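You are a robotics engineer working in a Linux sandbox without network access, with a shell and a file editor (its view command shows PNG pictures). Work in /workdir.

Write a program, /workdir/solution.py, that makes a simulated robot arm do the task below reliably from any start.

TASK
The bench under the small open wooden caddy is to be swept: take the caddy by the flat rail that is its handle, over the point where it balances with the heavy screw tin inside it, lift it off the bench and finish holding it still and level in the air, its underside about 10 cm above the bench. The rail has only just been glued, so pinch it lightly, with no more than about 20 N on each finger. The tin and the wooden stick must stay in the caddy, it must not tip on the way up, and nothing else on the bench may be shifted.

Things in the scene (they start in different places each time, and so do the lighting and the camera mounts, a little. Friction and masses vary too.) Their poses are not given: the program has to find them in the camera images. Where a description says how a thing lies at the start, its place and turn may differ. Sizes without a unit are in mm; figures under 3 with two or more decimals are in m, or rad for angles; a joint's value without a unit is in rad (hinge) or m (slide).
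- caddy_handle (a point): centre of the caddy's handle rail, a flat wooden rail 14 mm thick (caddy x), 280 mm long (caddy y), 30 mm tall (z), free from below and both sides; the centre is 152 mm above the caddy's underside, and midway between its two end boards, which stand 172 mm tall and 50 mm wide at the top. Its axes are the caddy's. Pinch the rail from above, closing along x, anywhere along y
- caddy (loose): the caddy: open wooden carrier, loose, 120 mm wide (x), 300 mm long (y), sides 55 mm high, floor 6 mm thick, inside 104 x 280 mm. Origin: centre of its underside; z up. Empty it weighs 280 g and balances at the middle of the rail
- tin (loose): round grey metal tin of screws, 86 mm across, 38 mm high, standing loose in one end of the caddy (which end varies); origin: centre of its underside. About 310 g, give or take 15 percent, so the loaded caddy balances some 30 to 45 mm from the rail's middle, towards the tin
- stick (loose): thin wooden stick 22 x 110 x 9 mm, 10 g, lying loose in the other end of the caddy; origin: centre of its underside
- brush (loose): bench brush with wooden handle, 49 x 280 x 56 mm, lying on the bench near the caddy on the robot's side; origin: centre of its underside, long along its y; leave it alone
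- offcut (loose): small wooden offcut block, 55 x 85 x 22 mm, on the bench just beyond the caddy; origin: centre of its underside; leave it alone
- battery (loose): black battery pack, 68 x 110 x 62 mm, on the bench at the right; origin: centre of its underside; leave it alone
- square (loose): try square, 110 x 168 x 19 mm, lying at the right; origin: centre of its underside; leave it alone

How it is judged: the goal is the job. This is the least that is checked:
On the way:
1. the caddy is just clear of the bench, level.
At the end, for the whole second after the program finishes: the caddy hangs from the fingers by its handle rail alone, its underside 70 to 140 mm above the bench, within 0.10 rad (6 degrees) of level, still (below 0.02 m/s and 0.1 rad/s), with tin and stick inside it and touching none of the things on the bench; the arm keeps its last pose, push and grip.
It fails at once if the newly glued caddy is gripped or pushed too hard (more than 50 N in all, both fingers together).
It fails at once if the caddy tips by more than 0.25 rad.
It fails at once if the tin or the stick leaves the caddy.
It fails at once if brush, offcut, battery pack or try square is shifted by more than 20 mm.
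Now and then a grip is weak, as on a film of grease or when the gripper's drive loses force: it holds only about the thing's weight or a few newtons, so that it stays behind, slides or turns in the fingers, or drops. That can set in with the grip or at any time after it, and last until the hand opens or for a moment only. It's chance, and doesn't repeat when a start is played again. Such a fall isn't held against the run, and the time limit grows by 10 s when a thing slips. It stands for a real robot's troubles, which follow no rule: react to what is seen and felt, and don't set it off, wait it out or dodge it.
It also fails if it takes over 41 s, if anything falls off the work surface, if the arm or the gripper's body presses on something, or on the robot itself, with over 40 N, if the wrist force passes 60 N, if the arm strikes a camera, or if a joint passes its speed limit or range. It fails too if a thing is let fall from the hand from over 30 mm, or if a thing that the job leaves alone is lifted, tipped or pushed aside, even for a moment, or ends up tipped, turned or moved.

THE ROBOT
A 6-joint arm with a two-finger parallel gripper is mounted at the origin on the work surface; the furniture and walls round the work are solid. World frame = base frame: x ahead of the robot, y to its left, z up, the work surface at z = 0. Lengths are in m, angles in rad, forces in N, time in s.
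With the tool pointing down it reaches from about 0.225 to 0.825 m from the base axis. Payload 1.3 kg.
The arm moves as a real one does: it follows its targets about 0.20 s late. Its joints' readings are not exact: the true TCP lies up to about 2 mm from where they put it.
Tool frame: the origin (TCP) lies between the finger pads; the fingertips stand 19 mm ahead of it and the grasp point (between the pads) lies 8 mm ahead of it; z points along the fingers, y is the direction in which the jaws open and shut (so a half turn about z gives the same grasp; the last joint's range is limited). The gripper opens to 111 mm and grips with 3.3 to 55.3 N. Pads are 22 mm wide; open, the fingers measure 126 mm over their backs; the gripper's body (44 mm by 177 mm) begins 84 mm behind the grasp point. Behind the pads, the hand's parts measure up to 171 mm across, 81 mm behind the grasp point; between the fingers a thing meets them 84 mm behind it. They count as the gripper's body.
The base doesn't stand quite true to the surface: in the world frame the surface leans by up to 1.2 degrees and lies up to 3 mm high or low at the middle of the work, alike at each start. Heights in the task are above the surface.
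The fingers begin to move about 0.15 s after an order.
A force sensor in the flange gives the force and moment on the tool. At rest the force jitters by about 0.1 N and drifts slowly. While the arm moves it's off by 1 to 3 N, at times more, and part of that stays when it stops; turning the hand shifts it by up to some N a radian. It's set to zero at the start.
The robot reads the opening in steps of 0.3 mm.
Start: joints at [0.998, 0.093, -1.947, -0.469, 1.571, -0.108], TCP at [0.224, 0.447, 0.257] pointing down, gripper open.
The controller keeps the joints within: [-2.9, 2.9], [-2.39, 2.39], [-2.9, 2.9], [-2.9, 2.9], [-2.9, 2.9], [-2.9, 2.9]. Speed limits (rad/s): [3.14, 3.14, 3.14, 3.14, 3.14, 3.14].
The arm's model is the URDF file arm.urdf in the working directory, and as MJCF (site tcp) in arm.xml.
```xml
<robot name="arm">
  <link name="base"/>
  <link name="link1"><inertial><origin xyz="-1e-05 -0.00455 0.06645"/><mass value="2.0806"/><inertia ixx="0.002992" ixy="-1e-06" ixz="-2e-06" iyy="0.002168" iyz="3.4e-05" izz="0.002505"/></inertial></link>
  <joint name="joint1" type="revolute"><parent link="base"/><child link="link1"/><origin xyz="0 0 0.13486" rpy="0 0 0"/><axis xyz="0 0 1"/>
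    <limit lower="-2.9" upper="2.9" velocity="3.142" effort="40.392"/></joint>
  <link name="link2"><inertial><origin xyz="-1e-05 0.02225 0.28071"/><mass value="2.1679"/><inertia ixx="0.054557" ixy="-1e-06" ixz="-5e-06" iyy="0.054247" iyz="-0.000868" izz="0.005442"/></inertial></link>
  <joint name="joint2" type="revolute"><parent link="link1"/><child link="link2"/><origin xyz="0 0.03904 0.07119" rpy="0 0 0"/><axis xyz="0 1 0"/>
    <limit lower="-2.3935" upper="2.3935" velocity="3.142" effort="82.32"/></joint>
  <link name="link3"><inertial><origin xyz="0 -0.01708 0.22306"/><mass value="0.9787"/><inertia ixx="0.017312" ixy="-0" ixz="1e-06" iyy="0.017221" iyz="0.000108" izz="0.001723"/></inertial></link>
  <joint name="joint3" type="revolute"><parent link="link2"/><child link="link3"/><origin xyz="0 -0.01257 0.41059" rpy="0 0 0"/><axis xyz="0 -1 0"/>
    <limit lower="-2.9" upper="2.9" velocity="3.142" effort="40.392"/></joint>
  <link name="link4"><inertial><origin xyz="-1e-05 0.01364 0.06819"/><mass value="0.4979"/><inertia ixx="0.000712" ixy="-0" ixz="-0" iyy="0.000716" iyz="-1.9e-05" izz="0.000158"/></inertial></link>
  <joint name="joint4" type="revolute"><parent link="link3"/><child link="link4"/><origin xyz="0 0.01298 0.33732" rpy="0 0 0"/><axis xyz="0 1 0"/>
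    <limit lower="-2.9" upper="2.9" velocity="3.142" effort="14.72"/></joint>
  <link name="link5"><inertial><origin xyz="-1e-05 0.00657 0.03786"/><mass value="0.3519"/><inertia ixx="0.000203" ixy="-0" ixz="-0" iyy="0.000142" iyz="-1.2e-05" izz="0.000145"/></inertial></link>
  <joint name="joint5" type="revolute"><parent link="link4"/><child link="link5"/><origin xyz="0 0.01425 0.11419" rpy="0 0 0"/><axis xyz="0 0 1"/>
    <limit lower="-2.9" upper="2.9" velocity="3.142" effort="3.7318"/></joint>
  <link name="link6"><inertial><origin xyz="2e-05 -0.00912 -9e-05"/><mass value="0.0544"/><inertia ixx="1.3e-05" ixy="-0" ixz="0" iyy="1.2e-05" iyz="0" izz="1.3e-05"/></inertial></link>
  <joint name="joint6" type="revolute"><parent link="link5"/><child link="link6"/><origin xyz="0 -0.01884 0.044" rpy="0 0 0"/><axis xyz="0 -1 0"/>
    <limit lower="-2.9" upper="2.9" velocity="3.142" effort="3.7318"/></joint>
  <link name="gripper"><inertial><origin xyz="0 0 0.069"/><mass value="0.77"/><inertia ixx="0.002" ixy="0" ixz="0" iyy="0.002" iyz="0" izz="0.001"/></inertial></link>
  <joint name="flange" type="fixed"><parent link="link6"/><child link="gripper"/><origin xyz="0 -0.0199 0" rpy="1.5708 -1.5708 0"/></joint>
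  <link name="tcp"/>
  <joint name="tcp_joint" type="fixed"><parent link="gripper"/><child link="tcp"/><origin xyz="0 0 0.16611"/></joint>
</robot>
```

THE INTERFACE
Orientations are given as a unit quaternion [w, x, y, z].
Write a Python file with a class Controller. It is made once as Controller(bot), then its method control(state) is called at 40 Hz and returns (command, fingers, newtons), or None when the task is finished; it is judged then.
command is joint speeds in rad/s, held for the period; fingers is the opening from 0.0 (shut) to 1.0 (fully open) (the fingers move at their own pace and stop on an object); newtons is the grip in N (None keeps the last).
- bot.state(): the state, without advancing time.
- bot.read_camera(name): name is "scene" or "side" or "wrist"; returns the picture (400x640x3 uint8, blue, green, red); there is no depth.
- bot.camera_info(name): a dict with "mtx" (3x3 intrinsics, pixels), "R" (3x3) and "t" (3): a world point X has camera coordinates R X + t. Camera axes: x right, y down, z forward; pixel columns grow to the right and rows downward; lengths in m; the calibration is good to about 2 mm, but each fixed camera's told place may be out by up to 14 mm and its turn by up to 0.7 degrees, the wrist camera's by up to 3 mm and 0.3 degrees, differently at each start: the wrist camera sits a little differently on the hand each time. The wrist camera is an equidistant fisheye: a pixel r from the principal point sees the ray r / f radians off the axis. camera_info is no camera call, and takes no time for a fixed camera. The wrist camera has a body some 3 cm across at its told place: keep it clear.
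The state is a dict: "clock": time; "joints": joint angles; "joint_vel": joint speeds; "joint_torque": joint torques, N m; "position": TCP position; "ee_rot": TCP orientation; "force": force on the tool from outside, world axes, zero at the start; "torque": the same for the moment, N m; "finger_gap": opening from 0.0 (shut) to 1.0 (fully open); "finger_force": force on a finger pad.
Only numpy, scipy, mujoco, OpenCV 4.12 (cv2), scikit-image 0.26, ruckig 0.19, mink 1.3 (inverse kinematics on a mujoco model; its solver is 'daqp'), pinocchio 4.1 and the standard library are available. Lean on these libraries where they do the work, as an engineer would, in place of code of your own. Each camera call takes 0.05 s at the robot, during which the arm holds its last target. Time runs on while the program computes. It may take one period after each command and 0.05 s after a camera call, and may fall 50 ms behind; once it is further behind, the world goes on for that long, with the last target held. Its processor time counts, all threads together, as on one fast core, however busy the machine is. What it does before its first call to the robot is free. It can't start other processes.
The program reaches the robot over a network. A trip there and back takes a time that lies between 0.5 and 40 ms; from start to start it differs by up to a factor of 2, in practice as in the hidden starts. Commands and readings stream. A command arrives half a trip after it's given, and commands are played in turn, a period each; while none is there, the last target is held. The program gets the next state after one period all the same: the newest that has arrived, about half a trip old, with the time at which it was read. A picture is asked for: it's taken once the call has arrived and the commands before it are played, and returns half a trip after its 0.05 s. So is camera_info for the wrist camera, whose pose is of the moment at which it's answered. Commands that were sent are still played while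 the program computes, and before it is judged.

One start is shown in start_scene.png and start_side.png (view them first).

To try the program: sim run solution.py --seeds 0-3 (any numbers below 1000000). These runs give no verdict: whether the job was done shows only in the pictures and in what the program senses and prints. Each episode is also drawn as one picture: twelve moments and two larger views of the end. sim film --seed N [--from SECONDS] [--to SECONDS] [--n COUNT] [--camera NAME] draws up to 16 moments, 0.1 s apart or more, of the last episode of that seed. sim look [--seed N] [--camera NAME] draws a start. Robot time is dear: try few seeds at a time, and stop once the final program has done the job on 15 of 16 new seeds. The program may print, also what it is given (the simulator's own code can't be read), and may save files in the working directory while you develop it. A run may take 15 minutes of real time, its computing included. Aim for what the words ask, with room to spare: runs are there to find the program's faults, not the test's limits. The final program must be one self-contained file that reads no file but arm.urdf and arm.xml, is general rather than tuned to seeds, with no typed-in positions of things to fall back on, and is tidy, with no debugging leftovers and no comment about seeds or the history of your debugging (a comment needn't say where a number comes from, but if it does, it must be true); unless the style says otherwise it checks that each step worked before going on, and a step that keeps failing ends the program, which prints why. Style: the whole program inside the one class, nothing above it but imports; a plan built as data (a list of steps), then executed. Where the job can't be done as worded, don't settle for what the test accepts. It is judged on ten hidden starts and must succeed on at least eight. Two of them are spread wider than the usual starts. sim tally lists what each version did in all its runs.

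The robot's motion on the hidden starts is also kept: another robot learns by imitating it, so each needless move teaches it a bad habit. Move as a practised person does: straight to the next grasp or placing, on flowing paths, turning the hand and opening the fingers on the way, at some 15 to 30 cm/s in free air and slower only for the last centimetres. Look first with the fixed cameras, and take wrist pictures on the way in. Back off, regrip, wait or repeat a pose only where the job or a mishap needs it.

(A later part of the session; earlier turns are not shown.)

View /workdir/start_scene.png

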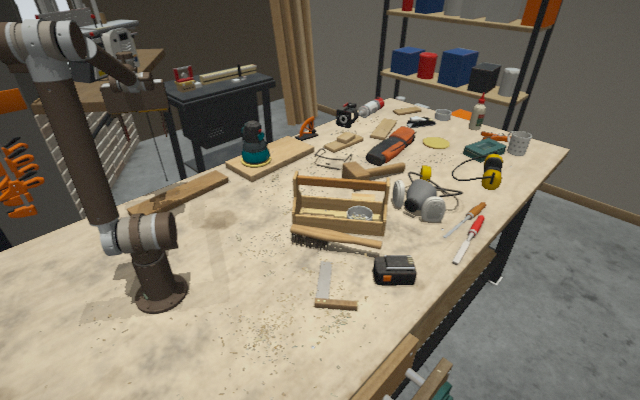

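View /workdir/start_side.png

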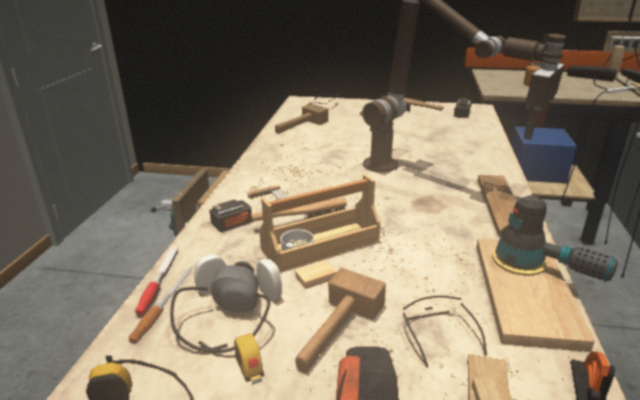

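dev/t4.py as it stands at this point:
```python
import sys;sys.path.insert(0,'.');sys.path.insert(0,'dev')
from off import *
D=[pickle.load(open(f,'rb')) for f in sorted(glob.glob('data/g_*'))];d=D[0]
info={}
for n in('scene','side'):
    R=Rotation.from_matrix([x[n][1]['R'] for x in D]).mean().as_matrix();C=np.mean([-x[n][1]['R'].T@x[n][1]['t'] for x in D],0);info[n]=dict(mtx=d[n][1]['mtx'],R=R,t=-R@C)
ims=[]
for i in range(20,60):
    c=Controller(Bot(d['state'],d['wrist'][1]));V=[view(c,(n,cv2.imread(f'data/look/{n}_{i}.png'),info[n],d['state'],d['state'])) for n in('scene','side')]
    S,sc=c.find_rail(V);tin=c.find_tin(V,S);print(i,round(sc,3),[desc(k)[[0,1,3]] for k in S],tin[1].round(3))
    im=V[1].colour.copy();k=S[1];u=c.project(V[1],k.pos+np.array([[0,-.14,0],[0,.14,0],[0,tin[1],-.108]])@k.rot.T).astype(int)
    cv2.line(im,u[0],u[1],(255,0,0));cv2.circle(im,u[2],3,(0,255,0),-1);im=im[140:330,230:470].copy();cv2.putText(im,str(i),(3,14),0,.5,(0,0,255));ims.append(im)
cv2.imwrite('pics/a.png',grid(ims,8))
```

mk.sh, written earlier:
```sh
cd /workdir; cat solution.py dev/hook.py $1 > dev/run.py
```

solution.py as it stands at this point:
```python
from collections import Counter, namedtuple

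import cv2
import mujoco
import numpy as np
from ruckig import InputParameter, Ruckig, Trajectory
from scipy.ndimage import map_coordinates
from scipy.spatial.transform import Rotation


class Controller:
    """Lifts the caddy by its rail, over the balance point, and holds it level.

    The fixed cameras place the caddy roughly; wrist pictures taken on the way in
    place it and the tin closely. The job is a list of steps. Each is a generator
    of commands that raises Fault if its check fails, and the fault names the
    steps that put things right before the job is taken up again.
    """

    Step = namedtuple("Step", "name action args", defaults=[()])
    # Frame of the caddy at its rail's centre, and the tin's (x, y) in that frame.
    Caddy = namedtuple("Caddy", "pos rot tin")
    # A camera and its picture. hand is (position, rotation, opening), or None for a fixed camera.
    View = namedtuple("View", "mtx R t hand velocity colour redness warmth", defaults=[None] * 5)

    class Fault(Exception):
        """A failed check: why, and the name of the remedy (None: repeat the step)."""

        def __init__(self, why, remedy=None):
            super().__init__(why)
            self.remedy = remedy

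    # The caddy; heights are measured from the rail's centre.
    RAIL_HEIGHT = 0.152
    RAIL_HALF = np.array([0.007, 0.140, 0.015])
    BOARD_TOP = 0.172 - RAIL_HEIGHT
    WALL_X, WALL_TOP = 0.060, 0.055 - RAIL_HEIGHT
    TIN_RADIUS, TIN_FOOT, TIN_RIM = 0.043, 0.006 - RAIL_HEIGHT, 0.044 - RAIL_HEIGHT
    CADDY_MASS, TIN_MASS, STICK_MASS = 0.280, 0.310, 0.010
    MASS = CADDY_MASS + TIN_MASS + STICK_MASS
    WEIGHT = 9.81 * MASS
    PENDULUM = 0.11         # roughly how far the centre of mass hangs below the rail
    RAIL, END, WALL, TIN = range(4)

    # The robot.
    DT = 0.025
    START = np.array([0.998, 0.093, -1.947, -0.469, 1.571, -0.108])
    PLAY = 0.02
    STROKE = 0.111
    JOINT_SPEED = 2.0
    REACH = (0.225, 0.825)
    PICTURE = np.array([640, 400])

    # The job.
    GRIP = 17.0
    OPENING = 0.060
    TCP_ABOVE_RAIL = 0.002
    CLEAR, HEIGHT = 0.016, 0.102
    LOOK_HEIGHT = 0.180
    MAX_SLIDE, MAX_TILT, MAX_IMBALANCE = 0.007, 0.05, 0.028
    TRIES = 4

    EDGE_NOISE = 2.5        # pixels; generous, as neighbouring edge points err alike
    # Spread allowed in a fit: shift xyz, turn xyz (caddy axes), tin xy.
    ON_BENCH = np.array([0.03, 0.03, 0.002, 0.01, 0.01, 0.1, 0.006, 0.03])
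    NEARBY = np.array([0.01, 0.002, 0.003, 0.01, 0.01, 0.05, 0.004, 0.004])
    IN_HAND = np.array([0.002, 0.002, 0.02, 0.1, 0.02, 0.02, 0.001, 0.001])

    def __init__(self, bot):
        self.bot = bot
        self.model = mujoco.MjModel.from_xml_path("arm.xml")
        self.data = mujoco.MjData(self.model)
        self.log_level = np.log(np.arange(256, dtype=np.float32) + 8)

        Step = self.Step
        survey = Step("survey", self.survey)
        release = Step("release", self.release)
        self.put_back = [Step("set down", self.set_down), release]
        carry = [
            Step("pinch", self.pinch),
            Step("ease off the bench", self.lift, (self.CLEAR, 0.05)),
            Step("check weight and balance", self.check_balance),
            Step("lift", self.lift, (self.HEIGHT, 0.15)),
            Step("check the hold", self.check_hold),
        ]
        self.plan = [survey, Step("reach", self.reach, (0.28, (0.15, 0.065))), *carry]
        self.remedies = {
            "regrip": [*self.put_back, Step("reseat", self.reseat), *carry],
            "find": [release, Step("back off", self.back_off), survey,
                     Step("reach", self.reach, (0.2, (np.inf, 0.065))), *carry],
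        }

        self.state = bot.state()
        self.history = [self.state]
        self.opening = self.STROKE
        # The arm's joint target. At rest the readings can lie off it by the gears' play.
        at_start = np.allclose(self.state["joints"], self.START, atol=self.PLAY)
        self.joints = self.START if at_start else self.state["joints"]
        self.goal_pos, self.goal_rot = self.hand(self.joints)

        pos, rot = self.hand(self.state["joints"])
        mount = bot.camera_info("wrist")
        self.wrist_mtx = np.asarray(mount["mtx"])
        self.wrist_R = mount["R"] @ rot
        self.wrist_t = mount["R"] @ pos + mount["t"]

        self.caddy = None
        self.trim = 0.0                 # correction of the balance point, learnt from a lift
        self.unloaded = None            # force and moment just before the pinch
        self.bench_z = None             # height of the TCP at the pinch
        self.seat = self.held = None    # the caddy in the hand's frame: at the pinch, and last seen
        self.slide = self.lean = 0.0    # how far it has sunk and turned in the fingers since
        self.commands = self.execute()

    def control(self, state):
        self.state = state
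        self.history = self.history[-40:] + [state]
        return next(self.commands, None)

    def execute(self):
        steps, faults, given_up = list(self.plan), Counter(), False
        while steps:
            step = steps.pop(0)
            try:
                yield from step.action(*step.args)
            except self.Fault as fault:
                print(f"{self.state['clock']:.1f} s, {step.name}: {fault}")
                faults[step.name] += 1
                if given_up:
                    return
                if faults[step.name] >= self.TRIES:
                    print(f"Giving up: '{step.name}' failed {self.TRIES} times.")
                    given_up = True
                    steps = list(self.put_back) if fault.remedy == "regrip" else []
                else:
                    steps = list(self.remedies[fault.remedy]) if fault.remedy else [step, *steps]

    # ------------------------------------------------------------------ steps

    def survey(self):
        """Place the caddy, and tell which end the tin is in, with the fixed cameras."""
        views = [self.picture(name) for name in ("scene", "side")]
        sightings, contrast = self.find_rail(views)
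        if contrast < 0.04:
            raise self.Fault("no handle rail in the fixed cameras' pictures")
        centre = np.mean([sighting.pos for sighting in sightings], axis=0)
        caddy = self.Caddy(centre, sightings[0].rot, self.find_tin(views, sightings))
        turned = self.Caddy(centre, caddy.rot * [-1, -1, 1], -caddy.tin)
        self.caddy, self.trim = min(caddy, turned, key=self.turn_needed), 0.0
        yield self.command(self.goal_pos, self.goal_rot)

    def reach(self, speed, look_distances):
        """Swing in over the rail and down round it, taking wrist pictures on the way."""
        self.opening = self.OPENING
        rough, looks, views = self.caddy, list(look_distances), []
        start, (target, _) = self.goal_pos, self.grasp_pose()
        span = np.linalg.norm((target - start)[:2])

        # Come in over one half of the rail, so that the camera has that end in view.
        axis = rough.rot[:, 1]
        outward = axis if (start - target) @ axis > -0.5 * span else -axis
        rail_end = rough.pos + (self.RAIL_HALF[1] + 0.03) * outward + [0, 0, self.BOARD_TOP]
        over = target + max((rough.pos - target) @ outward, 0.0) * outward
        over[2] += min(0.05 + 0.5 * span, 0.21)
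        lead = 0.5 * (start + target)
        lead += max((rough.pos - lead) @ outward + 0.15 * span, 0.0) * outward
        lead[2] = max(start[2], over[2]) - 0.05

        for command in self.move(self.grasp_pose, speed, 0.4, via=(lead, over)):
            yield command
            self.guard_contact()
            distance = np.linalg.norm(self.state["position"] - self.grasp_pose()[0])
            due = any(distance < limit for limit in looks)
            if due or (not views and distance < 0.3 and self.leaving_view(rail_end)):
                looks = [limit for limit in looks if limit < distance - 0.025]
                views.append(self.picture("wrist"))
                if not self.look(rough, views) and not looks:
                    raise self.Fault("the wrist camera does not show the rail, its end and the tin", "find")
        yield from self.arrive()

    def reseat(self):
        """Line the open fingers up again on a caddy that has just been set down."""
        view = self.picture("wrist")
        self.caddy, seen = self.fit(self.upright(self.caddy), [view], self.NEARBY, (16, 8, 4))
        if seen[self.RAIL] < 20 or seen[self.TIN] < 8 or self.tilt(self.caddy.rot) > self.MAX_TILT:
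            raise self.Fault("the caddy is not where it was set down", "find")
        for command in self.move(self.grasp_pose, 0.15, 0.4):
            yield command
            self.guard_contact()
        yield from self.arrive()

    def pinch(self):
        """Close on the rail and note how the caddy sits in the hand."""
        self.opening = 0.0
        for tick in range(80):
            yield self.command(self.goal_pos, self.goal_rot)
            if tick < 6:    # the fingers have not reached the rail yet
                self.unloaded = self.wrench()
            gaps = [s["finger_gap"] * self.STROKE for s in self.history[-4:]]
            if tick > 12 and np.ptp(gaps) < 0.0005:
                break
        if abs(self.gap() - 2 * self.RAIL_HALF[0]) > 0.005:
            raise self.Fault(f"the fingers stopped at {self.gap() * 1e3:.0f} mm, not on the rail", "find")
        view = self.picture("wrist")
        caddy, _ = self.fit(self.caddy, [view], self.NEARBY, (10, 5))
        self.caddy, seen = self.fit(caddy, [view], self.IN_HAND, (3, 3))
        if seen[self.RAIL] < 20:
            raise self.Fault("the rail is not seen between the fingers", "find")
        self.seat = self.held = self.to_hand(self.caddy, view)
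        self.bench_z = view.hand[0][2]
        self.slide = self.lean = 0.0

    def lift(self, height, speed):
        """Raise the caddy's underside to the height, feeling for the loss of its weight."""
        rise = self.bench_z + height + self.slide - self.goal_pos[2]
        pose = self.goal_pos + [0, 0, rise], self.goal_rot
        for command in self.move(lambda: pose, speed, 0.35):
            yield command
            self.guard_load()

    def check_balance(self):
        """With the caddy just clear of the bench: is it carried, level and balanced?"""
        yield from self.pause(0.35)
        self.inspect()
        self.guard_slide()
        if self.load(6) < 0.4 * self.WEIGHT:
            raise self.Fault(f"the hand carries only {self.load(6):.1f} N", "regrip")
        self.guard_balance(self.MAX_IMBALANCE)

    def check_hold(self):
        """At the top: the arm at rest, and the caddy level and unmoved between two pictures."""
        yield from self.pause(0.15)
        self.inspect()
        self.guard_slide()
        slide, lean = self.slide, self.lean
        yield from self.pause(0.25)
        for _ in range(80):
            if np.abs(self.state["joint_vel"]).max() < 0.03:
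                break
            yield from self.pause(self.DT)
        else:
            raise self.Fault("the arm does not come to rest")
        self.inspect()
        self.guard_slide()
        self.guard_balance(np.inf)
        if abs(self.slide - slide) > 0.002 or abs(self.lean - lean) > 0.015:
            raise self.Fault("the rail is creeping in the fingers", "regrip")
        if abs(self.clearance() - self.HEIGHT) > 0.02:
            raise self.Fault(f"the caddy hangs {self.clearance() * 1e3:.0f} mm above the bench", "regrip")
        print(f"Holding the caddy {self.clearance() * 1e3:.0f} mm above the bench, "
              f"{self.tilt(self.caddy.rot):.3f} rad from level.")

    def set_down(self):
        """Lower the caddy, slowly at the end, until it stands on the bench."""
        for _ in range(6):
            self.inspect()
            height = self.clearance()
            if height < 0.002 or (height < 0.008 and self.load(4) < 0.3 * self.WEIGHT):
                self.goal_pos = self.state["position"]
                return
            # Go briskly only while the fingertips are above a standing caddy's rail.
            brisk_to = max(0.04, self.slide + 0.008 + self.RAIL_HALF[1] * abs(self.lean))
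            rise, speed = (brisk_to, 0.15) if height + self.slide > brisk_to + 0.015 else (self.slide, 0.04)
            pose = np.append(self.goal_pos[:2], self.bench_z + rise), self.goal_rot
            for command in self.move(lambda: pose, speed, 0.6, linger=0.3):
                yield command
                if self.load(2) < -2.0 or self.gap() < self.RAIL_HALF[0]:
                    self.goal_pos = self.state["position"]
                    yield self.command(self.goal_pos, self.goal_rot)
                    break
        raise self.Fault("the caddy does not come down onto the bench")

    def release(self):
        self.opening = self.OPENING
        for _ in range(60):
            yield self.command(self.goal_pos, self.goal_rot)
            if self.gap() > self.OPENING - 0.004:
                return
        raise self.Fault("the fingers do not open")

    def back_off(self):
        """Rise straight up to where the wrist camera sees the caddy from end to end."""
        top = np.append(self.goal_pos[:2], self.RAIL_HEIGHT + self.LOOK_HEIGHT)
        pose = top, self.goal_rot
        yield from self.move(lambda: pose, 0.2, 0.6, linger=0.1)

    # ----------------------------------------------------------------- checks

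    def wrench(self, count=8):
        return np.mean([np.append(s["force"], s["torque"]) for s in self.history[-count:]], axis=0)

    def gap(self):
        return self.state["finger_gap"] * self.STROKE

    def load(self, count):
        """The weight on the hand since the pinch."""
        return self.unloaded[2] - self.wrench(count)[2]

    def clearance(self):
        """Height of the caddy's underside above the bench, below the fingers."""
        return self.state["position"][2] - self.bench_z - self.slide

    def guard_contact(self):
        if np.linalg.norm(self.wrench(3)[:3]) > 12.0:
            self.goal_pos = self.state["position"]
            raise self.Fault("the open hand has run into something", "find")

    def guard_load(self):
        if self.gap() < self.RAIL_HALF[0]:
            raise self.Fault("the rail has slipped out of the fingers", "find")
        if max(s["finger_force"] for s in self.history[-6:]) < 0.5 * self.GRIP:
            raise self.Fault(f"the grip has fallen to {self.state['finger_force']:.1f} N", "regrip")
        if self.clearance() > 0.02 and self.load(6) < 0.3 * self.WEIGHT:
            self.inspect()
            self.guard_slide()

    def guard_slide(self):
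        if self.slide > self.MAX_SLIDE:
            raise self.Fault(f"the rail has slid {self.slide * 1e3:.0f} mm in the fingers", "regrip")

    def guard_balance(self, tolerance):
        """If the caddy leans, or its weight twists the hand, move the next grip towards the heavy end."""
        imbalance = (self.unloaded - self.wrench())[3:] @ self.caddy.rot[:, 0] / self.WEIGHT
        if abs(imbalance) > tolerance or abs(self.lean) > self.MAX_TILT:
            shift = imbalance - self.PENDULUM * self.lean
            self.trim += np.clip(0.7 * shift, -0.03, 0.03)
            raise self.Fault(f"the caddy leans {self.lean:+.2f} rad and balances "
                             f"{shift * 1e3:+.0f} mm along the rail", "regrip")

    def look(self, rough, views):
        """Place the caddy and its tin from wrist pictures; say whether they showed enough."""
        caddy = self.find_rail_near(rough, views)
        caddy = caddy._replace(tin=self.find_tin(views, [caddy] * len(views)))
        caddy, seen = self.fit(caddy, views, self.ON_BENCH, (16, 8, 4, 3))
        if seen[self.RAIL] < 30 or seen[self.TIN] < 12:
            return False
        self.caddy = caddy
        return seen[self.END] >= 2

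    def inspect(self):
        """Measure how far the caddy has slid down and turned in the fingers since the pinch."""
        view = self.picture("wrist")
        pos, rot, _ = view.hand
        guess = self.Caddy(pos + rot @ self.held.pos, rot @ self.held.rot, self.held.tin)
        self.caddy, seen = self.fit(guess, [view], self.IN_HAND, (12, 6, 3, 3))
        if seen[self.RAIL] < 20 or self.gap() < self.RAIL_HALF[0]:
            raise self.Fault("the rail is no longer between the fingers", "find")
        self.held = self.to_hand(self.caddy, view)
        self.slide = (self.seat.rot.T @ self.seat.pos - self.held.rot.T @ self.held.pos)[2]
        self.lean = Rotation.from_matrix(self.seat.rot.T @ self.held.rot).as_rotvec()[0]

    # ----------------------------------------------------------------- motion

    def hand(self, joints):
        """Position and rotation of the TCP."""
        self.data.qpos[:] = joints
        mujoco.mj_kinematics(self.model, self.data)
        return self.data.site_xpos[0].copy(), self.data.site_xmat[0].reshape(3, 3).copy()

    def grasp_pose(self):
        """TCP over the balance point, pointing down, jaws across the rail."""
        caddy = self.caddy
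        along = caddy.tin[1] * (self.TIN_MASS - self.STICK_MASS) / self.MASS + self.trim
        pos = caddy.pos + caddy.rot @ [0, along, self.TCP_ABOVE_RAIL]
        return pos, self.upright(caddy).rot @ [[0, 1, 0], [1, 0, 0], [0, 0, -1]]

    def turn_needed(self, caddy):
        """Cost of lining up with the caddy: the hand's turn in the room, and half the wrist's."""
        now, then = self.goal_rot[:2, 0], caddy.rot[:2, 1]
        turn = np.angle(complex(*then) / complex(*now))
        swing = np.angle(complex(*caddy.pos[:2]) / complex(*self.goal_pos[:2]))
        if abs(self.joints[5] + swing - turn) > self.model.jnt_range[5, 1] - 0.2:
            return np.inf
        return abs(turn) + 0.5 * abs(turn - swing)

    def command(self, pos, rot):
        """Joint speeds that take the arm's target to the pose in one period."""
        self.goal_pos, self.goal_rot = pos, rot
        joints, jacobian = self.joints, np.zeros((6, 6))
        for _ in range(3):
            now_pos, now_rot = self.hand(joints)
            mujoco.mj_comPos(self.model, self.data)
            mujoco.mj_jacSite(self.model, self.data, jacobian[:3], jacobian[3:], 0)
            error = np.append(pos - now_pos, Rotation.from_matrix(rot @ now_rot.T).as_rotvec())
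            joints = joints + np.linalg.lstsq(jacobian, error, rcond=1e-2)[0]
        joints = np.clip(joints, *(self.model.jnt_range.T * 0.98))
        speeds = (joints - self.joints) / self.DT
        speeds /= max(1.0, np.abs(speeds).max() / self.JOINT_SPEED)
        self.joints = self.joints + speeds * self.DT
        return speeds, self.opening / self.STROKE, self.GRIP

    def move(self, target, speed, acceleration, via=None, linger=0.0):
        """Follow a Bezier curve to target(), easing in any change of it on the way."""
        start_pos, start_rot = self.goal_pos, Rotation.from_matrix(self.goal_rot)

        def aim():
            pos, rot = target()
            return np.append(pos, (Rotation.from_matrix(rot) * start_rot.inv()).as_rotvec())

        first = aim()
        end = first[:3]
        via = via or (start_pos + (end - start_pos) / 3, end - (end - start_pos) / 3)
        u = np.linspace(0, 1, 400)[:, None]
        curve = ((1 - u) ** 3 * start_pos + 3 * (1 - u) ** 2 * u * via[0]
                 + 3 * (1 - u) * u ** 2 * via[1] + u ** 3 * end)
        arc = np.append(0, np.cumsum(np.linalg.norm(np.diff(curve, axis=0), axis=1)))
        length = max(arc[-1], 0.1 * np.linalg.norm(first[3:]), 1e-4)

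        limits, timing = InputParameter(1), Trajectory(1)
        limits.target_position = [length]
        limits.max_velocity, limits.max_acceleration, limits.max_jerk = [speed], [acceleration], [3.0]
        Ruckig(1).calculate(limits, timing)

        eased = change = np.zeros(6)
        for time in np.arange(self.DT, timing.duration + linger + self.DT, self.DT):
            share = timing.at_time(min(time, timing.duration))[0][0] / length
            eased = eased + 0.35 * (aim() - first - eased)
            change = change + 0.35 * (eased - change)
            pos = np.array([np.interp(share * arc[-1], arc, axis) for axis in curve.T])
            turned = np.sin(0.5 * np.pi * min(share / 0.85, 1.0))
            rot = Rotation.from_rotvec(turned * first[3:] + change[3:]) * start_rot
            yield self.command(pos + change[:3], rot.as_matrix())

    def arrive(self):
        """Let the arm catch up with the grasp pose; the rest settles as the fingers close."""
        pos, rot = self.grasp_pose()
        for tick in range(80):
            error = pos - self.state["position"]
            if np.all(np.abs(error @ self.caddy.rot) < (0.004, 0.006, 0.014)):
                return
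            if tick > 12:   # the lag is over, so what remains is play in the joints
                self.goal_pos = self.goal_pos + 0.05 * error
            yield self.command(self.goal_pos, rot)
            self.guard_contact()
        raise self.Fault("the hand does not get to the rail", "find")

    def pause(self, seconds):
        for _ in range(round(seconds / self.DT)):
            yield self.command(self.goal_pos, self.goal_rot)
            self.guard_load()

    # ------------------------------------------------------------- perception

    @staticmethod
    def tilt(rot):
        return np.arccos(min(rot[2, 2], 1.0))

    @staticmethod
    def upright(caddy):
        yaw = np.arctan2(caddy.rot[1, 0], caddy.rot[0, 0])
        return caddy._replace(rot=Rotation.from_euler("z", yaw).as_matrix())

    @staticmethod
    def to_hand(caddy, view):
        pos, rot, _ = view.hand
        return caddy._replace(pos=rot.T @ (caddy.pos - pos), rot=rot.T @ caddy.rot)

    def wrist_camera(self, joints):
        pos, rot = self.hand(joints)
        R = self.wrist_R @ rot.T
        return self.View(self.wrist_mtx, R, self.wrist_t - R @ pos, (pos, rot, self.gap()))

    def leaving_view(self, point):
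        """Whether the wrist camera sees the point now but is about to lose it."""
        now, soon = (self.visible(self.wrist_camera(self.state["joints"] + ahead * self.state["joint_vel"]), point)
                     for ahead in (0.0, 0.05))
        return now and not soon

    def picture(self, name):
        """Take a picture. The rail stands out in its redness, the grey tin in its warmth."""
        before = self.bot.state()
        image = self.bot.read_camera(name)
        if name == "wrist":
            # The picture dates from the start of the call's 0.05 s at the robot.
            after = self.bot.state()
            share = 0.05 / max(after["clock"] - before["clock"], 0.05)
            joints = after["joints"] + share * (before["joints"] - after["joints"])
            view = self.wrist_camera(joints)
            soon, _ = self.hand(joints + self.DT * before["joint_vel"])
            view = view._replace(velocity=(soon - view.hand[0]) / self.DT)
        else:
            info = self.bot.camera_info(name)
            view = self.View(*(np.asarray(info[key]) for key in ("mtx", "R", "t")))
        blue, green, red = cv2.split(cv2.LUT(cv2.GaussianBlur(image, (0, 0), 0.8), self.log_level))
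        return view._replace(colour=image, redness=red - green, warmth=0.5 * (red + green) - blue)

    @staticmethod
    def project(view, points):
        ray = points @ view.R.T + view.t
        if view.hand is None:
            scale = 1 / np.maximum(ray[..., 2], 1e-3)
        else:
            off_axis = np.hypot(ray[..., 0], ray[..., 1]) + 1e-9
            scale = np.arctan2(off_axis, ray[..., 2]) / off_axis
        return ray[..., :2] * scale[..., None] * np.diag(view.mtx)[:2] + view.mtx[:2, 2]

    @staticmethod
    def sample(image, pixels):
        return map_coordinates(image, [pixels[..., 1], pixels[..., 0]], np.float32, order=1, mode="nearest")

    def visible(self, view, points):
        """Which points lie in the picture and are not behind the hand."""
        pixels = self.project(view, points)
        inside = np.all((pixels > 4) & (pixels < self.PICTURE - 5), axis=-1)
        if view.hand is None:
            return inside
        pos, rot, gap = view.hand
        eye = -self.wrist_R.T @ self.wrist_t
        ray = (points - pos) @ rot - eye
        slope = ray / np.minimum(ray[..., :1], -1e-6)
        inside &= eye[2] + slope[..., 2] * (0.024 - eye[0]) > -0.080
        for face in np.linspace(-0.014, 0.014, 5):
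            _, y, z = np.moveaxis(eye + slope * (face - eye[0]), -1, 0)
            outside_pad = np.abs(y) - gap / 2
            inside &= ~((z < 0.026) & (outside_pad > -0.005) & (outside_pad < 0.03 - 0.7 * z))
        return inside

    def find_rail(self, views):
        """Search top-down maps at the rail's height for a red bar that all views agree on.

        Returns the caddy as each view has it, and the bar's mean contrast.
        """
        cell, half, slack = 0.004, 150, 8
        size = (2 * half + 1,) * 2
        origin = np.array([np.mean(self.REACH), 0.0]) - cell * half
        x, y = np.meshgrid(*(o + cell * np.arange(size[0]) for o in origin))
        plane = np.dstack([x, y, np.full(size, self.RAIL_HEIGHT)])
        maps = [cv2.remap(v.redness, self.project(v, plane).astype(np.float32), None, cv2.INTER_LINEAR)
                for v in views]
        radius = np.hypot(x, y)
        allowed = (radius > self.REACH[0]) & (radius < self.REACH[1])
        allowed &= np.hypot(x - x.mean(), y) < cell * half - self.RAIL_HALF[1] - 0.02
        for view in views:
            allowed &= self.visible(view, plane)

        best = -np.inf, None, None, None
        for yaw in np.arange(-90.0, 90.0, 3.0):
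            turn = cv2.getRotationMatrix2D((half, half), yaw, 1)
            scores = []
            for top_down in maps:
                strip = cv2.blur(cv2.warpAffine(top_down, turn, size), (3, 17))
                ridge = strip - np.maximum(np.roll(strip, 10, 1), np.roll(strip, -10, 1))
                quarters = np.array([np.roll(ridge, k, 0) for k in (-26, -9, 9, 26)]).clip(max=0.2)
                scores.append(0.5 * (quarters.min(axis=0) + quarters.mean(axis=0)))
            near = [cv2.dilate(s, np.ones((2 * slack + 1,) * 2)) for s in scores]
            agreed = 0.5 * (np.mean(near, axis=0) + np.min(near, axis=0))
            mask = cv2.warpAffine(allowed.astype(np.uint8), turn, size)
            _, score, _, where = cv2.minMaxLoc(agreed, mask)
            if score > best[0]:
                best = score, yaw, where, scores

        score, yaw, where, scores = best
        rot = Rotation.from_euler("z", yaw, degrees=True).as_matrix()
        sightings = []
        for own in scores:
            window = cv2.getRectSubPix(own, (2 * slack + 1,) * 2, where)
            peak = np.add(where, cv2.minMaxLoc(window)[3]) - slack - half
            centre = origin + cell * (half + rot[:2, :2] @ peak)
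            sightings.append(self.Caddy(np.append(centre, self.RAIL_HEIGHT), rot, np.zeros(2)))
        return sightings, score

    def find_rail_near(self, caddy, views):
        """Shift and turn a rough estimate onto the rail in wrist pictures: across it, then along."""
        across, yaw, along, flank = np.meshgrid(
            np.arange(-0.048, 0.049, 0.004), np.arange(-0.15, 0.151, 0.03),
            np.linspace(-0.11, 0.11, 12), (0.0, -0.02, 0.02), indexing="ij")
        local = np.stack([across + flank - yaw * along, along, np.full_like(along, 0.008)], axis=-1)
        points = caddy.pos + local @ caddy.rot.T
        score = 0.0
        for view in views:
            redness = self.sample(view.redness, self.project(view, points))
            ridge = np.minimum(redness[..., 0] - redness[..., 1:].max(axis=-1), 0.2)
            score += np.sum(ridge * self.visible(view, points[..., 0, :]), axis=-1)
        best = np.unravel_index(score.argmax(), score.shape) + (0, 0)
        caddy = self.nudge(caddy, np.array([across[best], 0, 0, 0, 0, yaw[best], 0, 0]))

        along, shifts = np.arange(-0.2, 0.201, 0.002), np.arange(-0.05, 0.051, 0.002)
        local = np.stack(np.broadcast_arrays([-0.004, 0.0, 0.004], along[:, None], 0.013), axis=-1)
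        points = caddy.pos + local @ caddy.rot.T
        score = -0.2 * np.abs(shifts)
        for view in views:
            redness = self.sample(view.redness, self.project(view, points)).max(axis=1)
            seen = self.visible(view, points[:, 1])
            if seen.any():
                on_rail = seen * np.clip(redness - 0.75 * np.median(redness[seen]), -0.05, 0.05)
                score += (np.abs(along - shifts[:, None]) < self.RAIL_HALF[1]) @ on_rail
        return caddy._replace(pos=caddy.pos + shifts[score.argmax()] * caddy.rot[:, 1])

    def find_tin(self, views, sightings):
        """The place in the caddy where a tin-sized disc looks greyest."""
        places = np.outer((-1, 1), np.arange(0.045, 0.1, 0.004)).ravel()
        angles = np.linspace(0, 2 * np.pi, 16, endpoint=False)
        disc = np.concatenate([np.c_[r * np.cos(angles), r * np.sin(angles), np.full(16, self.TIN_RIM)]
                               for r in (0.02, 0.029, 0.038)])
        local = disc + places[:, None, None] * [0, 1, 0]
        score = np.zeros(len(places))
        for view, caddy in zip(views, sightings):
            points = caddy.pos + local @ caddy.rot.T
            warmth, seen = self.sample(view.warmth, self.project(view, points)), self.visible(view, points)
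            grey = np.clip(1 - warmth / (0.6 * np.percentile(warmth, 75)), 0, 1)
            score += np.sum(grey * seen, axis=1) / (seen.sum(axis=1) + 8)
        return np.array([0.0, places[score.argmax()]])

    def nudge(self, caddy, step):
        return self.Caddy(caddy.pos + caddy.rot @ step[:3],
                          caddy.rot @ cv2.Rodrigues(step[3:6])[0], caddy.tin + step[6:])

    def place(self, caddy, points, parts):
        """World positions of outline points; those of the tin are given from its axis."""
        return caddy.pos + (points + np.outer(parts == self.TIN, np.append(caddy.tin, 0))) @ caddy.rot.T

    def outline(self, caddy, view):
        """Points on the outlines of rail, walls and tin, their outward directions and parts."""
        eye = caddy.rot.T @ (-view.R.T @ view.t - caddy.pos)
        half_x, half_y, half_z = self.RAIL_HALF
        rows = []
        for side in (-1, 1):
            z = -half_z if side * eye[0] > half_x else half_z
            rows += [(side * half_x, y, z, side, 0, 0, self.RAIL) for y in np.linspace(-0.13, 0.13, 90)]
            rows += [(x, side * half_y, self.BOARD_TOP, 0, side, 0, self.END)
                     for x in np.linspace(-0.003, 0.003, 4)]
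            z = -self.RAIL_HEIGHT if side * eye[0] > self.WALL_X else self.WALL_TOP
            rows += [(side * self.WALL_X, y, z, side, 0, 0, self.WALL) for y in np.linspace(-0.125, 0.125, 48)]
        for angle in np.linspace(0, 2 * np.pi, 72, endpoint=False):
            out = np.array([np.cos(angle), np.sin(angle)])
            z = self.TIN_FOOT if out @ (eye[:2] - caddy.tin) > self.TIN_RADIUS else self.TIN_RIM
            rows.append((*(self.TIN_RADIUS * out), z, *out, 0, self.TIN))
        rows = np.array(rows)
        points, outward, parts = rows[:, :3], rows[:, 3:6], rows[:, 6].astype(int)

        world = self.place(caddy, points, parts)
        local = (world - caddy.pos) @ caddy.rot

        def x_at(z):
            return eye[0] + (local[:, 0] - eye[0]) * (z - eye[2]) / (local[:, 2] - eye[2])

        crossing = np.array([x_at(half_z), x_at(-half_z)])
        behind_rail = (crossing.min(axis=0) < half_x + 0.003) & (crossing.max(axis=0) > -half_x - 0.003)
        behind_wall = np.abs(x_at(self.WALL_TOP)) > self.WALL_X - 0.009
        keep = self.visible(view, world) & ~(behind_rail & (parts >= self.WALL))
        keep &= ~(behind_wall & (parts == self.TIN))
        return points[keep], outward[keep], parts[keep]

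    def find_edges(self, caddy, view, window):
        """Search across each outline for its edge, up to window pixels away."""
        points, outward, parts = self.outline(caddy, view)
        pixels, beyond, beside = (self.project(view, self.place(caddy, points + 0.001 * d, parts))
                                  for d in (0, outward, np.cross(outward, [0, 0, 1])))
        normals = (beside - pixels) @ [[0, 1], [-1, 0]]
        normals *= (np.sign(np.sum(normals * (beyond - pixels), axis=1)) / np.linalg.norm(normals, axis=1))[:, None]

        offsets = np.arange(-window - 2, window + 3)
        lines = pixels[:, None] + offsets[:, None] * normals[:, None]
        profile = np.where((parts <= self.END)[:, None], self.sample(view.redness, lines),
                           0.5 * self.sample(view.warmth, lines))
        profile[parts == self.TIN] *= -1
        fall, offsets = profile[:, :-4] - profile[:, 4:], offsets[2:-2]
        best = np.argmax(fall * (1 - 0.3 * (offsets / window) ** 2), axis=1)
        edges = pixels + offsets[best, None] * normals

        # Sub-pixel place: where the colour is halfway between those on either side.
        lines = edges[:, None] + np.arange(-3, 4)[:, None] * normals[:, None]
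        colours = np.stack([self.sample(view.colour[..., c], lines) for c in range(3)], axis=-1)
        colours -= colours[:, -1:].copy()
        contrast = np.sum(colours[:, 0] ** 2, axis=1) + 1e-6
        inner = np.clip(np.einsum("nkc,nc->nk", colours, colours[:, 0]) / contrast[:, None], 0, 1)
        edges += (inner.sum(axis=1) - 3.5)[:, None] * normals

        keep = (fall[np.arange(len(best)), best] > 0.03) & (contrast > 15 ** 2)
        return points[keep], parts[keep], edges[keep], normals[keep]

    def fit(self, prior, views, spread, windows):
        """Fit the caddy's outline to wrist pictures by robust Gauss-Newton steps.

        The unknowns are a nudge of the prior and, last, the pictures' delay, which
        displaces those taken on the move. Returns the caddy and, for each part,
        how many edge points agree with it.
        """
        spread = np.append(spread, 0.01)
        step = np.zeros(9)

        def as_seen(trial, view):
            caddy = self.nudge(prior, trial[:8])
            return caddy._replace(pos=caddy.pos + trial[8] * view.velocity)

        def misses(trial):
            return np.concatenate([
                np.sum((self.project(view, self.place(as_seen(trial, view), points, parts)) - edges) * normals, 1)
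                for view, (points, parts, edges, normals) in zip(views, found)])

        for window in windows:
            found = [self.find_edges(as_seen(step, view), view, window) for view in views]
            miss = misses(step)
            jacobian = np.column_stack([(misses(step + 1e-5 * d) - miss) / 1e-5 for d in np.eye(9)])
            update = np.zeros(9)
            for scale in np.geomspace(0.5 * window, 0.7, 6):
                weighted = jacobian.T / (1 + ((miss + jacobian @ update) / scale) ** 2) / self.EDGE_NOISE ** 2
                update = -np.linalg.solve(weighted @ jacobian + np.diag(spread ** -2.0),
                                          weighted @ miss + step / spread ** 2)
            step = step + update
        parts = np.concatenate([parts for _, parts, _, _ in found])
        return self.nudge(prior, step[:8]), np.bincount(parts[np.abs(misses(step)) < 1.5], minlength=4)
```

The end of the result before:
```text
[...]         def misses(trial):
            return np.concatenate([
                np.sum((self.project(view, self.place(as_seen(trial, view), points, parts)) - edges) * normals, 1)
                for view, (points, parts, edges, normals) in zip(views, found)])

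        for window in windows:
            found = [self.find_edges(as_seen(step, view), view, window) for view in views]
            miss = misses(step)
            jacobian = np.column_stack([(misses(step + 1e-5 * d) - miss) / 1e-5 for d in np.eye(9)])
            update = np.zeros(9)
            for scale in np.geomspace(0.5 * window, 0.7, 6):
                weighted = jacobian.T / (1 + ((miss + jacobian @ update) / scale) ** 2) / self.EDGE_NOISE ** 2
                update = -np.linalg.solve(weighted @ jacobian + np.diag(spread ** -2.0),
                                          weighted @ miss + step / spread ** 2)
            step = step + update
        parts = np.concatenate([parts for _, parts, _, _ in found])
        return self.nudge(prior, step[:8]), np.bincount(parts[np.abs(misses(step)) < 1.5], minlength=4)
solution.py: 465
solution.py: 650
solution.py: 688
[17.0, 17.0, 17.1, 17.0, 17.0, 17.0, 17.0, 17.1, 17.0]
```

```bash
cd /workdir; python3 - <<'E'
s=open('solution.py').read()
def rep(a,b):
    global s
    assert s.count(a)==1,a
    s=s.replace(a,b)
rep('''                quarters = np.array([np.roll(ridge, k, 0) for k in (-26, -9, 9, 26)]).clip(max=0.2)
''','''                ridge = np.float32(0.2) * np.tanh(5 * ridge)    # so that bright orange tools don't dominate
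                quarters = np.array([np.roll(ridge, k, 0) for k in (-26, -9, 9, 26)])
''')
rep('''            for top_down in maps:
''','''            for top_down in maps:   # each quarter of the rail must be redder than both its flanks
''')
rep('''            near = [cv2.dilate''','''            # The cameras' calibrations may disagree by the slack.
            near = [cv2.dilate''')
rep('''        now, soon = (self.visible(self.wrist_camera(self.state["joints"] + ahead * self.state["joint_vel"]), point)
                     for ahead in (0.0, 0.05))
        return now and not soon
''','''        joints = self.state["joints"]
        now, soon = self.wrist_camera(joints), self.wrist_camera(joints + 0.05 * self.state["joint_vel"])
        return self.visible(now, point) and not self.visible(soon, point)
''')
rep('''        normals *= (np.sign(np.sum(normals * (beyond - pixels), axis=1)) / np.linalg.norm(normals, axis=1))[:, None]
''','''        normals /= np.linalg.norm(normals, axis=1, keepdims=True)
        normals *= np.sign(np.sum(normals * (beyond - pixels), axis=1, keepdims=True))
''')
rep('''            return np.concatenate([
                np.sum((self.project(view, self.place(as_seen(trial, view), points, parts)) - edges) * normals, 1)
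                for view, (points, parts, edges, normals) in zip(views, found)])
''','''            distances = []
            for view, (points, parts, edges, normals) in zip(views, found):
                pixels = self.project(view, self.place(as_seen(trial, view), points, parts))
                distances.append(np.sum((pixels - edges) * normals, axis=1))
            return np.concatenate(distances)
''')
rep('''        eye = -self.wrist_R.T @ self.wrist_t
''','''        # In the tool frame, follow each sight line past the gripper's body, then across the fingers.
        eye = -self.wrist_R.T @ self.wrist_t
''')
rep('''        offsets = np.arange(-window - 2''','''        # Going outwards, redness falls at the rail; warmth falls at the walls and rises at the tin.
        offsets = np.arange(-window - 2''')
rep("    RAIL, END, WALL, TIN = range(4)\n","    RAIL, END, WALL, TIN = range(4)     # parts of the outline\n")
rep("    def release(self):\n",'    def release(self):\n        """Open the fingers clear of the rail."""\n')
open('solution.py','w').write(s)
E
python3 dev/t4.py | awk '{printf "%s:%s ",$1,$2}'; sed -n 322,430p solution.py
cat > dev/i_still.py <<'E'

class Controller(Controller):
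    def execute(s):
        yield from super().execute()
        t=s.state['clock'];W=[];J=np.zeros((6,6))
        for _ in range(40):
            yield np.zeros(6),0.0,s.GRIP
            s.hand(s.state['joints']);mujoco.mj_comPos(s.model,s.data);mujoco.mj_jacSite(s.model,s.data,J[:3],J[3:],0);v=J@s.state['joint_vel'];W.append([np.linalg.norm(v[:3]),np.linalg.norm(v[3:])])
        print('after end: max v,w',np.max(W,0).round(4));s.inspect()
        for n in('scene','side'): s.picture(n)
E
rm data/r_*; sh dev/mk.sh dev/i_still.py; sim run dev/run.py --seeds 100-103
```

```text
20:0.126 21:0.13 22:0.081 23:0.125 24:0.133 25:0.114 26:0.125 27:0.154 28:0.113 29:0.113 30:0.148 31:0.124 32:0.124 33:0.104 34:0.096 35:0.071 36:0.143 37:0.107 38:0.144 39:0.121 40:0.152 41:0.104 42:0.16 43:0.141 44:0.095 45:0.138 46:0.074 47:0.124 48:0.134 49:0.111 50:0.111 51:0.144 52:0.126 53:0.146 54:0.144 55:0.082 56:0.12 57:0.158 58:0.134 59:0.136     def guard_balance(self, tolerance):
        """If the caddy leans, or its weight twists the hand, move the next grip towards the heavy end."""
        imbalance = (self.unloaded - self.wrench())[3:] @ self.caddy.rot[:, 0] / self.WEIGHT
        if abs(imbalance) > tolerance or abs(self.lean) > self.MAX_TILT:
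            shift = imbalance - self.PENDULUM * self.lean
            self.trim += np.clip(0.7 * shift, -0.03, 0.03)
            raise self.Fault(f"the caddy leans {self.lean:+.2f} rad and balances "
                             f"{shift * 1e3:+.0f} mm along the rail", "regrip")

    def look(self, rough, views):
        """Place the caddy and its tin from wrist pictures; say whether they showed enough."""
        caddy = self.find_rail_near(rough, views)
        caddy = caddy._replace(tin=self.find_tin(views, [caddy] * len(views)))
        caddy, seen = self.fit(caddy, views, self.ON_BENCH, (16, 8, 4, 3))
        if seen[self.RAIL] < 30 or seen[self.TIN] < 12:
            return False
        self.caddy = caddy
        return seen[self.END] >= 2

    def inspect(self):
        """Measure how far the caddy has slid down and turned in the fingers since the pinch."""
        view = self.picture("wrist")
        pos, rot, _ = view.hand
        guess = self.Caddy(pos + rot @ self.held.pos, rot @ self.held.rot, self.held.tin)
        self.caddy, seen = self.fit(guess, [view], self.IN_HAND, (12, 6, 3, 3))
        if seen[self.RAIL] < 20 or self.gap() < self.RAIL_HALF[0]:
            raise self.Fault("the rail is no longer between the fingers", "find")
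        self.held = self.to_hand(self.caddy, view)
        self.slide = (self.seat.rot.T @ self.seat.pos - self.held.rot.T @ self.held.pos)[2]
        self.lean = Rotation.from_matrix(self.seat.rot.T @ self.held.rot).as_rotvec()[0]

    # ----------------------------------------------------------------- motion

    def hand(self, joints):
        """Position and rotation of the TCP."""
        self.data.qpos[:] = joints
        mujoco.mj_kinematics(self.model, self.data)
        return self.data.site_xpos[0].copy(), self.data.site_xmat[0].reshape(3, 3).copy()

    def grasp_pose(self):
        """TCP over the balance point, pointing down, jaws across the rail."""
        caddy = self.caddy
        along = caddy.tin[1] * (self.TIN_MASS - self.STICK_MASS) / self.MASS + self.trim
        pos = caddy.pos + caddy.rot @ [0, along, self.TCP_ABOVE_RAIL]
        return pos, self.upright(caddy).rot @ [[0, 1, 0], [1, 0, 0], [0, 0, -1]]

    def turn_needed(self, caddy):
        """Cost of lining up with the caddy: the hand's turn in the room, and half the wrist's."""
        now, then = self.goal_rot[:2, 0], caddy.rot[:2, 1]
        turn = np.angle(complex(*then) / complex(*now))
        swing = np.angle(complex(*caddy.pos[:2]) / complex(*self.goal_pos[:2]))
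        if abs(self.joints[5] + swing - turn) > self.model.jnt_range[5, 1] - 0.2:
            return np.inf
        return abs(turn) + 0.5 * abs(turn - swing)

    def command(self, pos, rot):
        """Joint speeds that take the arm's target to the pose in one period."""
        self.goal_pos, self.goal_rot = pos, rot
        joints, jacobian = self.joints, np.zeros((6, 6))
        for _ in range(3):
            now_pos, now_rot = self.hand(joints)
            mujoco.mj_comPos(self.model, self.data)
            mujoco.mj_jacSite(self.model, self.data, jacobian[:3], jacobian[3:], 0)
            error = np.append(pos - now_pos, Rotation.from_matrix(rot @ now_rot.T).as_rotvec())
            joints = joints + np.linalg.lstsq(jacobian, error, rcond=1e-2)[0]
        joints = np.clip(joints, *(self.model.jnt_range.T * 0.98))
        speeds = (joints - self.joints) / self.DT
        speeds /= max(1.0, np.abs(speeds).max() / self.JOINT_SPEED)
        self.joints = self.joints + speeds * self.DT
        return speeds, self.opening / self.STROKE, self.GRIP

    def move(self, target, speed, acceleration, via=None, linger=0.0):
        """Follow a Bezier curve to target(), easing in any change of it on the way."""
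        start_pos, start_rot = self.goal_pos, Rotation.from_matrix(self.goal_rot)

        def aim():
            pos, rot = target()
            return np.append(pos, (Rotation.from_matrix(rot) * start_rot.inv()).as_rotvec())

        first = aim()
        end = first[:3]
        via = via or (start_pos + (end - start_pos) / 3, end - (end - start_pos) / 3)
        u = np.linspace(0, 1, 400)[:, None]
        curve = ((1 - u) ** 3 * start_pos + 3 * (1 - u) ** 2 * u * via[0]
                 + 3 * (1 - u) * u ** 2 * via[1] + u ** 3 * end)
        arc = np.append(0, np.cumsum(np.linalg.norm(np.diff(curve, axis=0), axis=1)))
        length = max(arc[-1], 0.1 * np.linalg.norm(first[3:]), 1e-4)

        limits, timing = InputParameter(1), Trajectory(1)
        limits.target_position = [length]
        limits.max_velocity, limits.max_acceleration, limits.max_jerk = [speed], [acceleration], [3.0]
        Ruckig(1).calculate(limits, timing)

        eased = change = np.zeros(6)
        for time in np.arange(self.DT, timing.duration + linger + self.DT, self.DT):
            share = timing.at_time(min(time, timing.duration))[0][0] / length
            eased = eased + 0.35 * (aim() - first - eased)
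            change = change + 0.35 * (eased - change)
            pos = np.array([np.interp(share * arc[-1], arc, axis) for axis in curve.T])
            turned = np.sin(0.5 * np.pi * min(share / 0.85, 1.0))
            rot = Rotation.from_rotvec(turned * first[3:] + change[3:]) * start_rot
            yield self.command(pos + change[:3], rot.as_matrix())

    def arrive(self):
        """Let the arm catch up with the grasp pose; the rest settles as the fingers close."""
        pos, rot = self.grasp_pose()
        for tick in range(80):
            error = pos - self.state["position"]
            if np.all(np.abs(error @ self.caddy.rot) < (0.004, 0.006, 0.014)):
seed 100: ran (9.21 s, 0.19 s of it while the program computed)
  peaks (forces smoothed over 0.04 s; joint_speed as a share of its limit): {'wrist_N': 6.09, 'joint_speed': 0.2}
  printed:
    rail 0.132 [[572.1, 27.2, 152.0, -24.0], [533.1, -21.1, 152.0, -24.0]]
    survey [552.6, 3.0, 152.0, -24.0, 0.0, 0.0, 0.0, 93.0]
    2.59 fit [554.4, 19.6, 152.2, -22.7, 0.0, 0.7, 4.5, 76.4] [41  4 66 42] hand [-62.2  60.9 128.4]
    3.02 fit [549.5, 24.6, 155.3, -22.5, 0.4, 0.0, 5.6, 74.6] [134   8 111  85] hand [ 0.5 35.4 61.1]
    4.08 fit [548.8, 22.3, 155.5, -22.2, 0.5, 0.1, 4.9, 76.4] [36  0 40 51] hand [ 0.2 39.8  2.1]
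    5.08 insp slide -0.3 lean 0.005 clear 14 [39  4 41 47] F [-0.5  0.2 -5.8] imb -7.4 ff 17.0 gap 14.0
    6.40 insp slide -0.2 lean 0.003 clear 101 [40  4 41 47] F [-0.5  0.1 -5.6] imb -6.1 ff 17.0 gap 14.0
    6.70 insp slide -0.2 lean 0.004 clear 102 [38  4 41 47] F [-0.1  0.5 -5.5] imb -6.9 ff 17.0 gap 14.0
    Holding the caddy 102 mm above the bench, 0.023 rad from level.
    after end: max v,w [0.0024 0.0062]
    7.75 insp slide -0.1 lean 0.002 clear 102 [39  4 41 47] F [ 0.2  0.2 -6.1] imb -7.6 ff 17.0 gap 14.0
seed 101: ran (9.46 s, 0.17 s of it while the program computed)
  peaks (forces smoothed over 0.04 s; joint_speed as a share of its limit): {'wrist_N': 6.72, 'joint_speed': 0.4}
  printed:
    rail 0.122 [[571.5, -3.2, 152.0, 27.0], [586.0, -22.8, 152.0, 27.0]]
    survey [578.8, -13.0, 152.0, 27.0, 0.0, 0.0, 0.0, -89.0]
    2.87 fit [588.0, -22.9, 152.8, 26.6, 0.1, -0.5, 4.9, -78.7] [115   4  65  39] hand [-15.6  53.5 119. ]
    3.27 fit [585.9, -21.9, 154.2, 26.4, 0.3, -0.9, 5.3, -78.4] [225   4 128  65] hand [ -4.1 -17.4  56.5]
    4.33 fit [585.9, -21.9, 154.5, 26.5, 0.4, -1.0, 4.5, -78.5] [55  0 69  9] hand [  0.1 -38.8   1.9]
    5.33 insp slide 0.5 lean 0.001 clear 14 [56  0 68  7] F [ 0.3  0.1 -6.2] imb -4.2 ff 17.0 gap 14.0
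    6.65 insp slide 0.6 lean 0.003 clear 100 [56  0 65  7] F [ 0.2  0.3 -6.4] imb -2.7 ff 17.0 gap 14.0
    6.95 insp slide 0.6 lean 0.005 clear 102 [56  0 66 10] F [ 0.3  0.4 -6.7] imb 0.7 ff 17.0 gap 14.0
    Holding the caddy 102 mm above the bench, 0.016 rad from level.
    after end: max v,w [0.0043 0.0108]
    8.00 insp slide 0.5 lean 0.005 clear 102 [57  0 64  9] F [-0.1  0.7 -6.7] imb -0.0 ff 17.0 gap 14.0
seed 102: ran (9.37 s, 0.17 s of it while the program computed)
  peaks (forces smoothed over 0.04 s; joint_speed as a share of its limit): {'wrist_N': 6.51, 'joint_speed': 0.22}
  printed:
    rail 0.101 [[527.8, -23.2, 152.0, -24.0], [498.1, -80.0, 152.0, -24.0]]
    survey [513.0, -51.6, 152.0, -24.0, 0.0, 0.0, 0.0, -45.0]
    2.77 fit [531.8, -33.3, 150.5, -21.5, -0.1, -0.2, 4.1, -76.1] [98  4 78 29] hand [-66.7   6.7 125.1]
    3.18 fit [530.0, -30.7, 152.6, -21.5, 0.0, -0.2, 4.4, -76.2] [225   4 143  69] hand [ -8.2 -33.4  63.2]
    4.23 fit [529.1, -30.8, 151.0, -21.4, 0.1, -0.0, 4.7, -77.9] [61  0 65 14] hand [  0.6 -36.7   4. ]
    5.23 insp slide 0.5 lean 0.002 clear 14 [60  0 66 14] F [ 0.1  0.3 -6.4] imb -12.0 ff 17.0 gap 14.0
    6.56 insp slide 1.0 lean 0.001 clear 100 [64  0 59 14] F [ 0.  -0.2 -6. ] imb -10.9 ff 17.0 gap 14.0
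    6.86 insp slide 1.1 lean 0.001 clear 101 [64  0 60 14] F [-0.1 -0.2 -6.4] imb -11.2 ff 17.0 gap 14.0
    Holding the caddy 101 mm above the bench, 0.006 rad from level.
    after end: max v,w [0.0021 0.0059]
    7.91 insp slide 1.1 lean 0.002 clear 101 [63  0 59 13] F [ 0.4  0.  -6.1] imb -11.8 ff 17.0 gap 14.0
seed 103: ran (14.4 s, 0.33 s of it while the program computed)
  peaks (forces smoothed over 0.04 s; joint_speed as a share of its limit): {'wrist_N': 5.98, 'joint_speed': 0.37}
  printed:
    rail 0.141 [[526.9, -115.4, 152.0, 15.0], [502.0, -130.4, 152.0, 15.0]]
    survey [514.5, -122.9, 152.0, 15.0, 0.0, 0.0, 0.0, 61.0]
    2.84 fit [487.3, -109.4, 151.8, 10.5, 0.0, -0.1, 7.6, 81.7] [85  3  1 16] hand [ -1.9  84.5 125.1]
    3.25 fit [542.3, -111.4, 152.7, 10.6, -0.0, -0.0, 5.7, 68.3] [ 71   8 101  60] hand [-51.   56.2  65.4]
    4.7 s, pinch: the fingers stopped at 1 mm, not on the rail
    rail 0.095 [[575.8, -141.8, 152.0, 9.0], [551.7, -117.3, 152.0, 9.0]]
    survey [563.7, -129.5, 152.0, 9.0, 0.0, 0.0, 0.0, 77.0]
    7.07 fit [590.1, -113.1, 152.1, 6.6, 0.0, -0.3, 6.1, 68.5] [103   4  69  46] hand [-48.8  41.8 179.6]
    8.22 fit [588.8, -113.7, 154.2, 6.7, 0.2, -0.8, 5.6, 68.0] [186   8  94  82] hand [ 4.2 39.9 60.9]
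    9.27 fit [589.8, -116.1, 153.1, 6.5, 0.3, -0.8, 5.2, 69.5] [42  4 33 47] hand [-0.9 36.   3.2]
    10.27 insp slide -0.1 lean 0.003 clear 14 [40  4 35 52] F [-0.3 -0.  -5.2] imb -11.3 ff 17.0 gap 14.0
    11.59 insp slide 0.3 lean 0.001 clear 100 [43  4 33 52] F [-0.2 -0.1 -5.7] imb -4.8 ff 17.0 gap 14.0
    11.90 insp slide 0.2 lean 0.002 clear 101 [44  4 32 48] F [-0.2 -0.5 -5.4] imb -4.4 ff 17.0 gap 14.0
    Holding the caddy 101 mm above the bench, 0.015 rad from level.
    after end: max v,w [0.0067 0.0496]
    12.95 insp slide -0.2 lean 0.003 clear 102 [47  4 31 48] F [-0.2 -0.5 -5.9] imb -0.0 ff 17.0 gap 14.0
seed 100 drawn, picture: /workdir/pics/film_27_100.png
seed 101 drawn, picture: /workdir/pics/film_27_101.png
seed 102 drawn, picture: /workdir/pics/film_27_102.png
seed 103 drawn, picture: /workdir/pics/film_27_103.png
4 run
```

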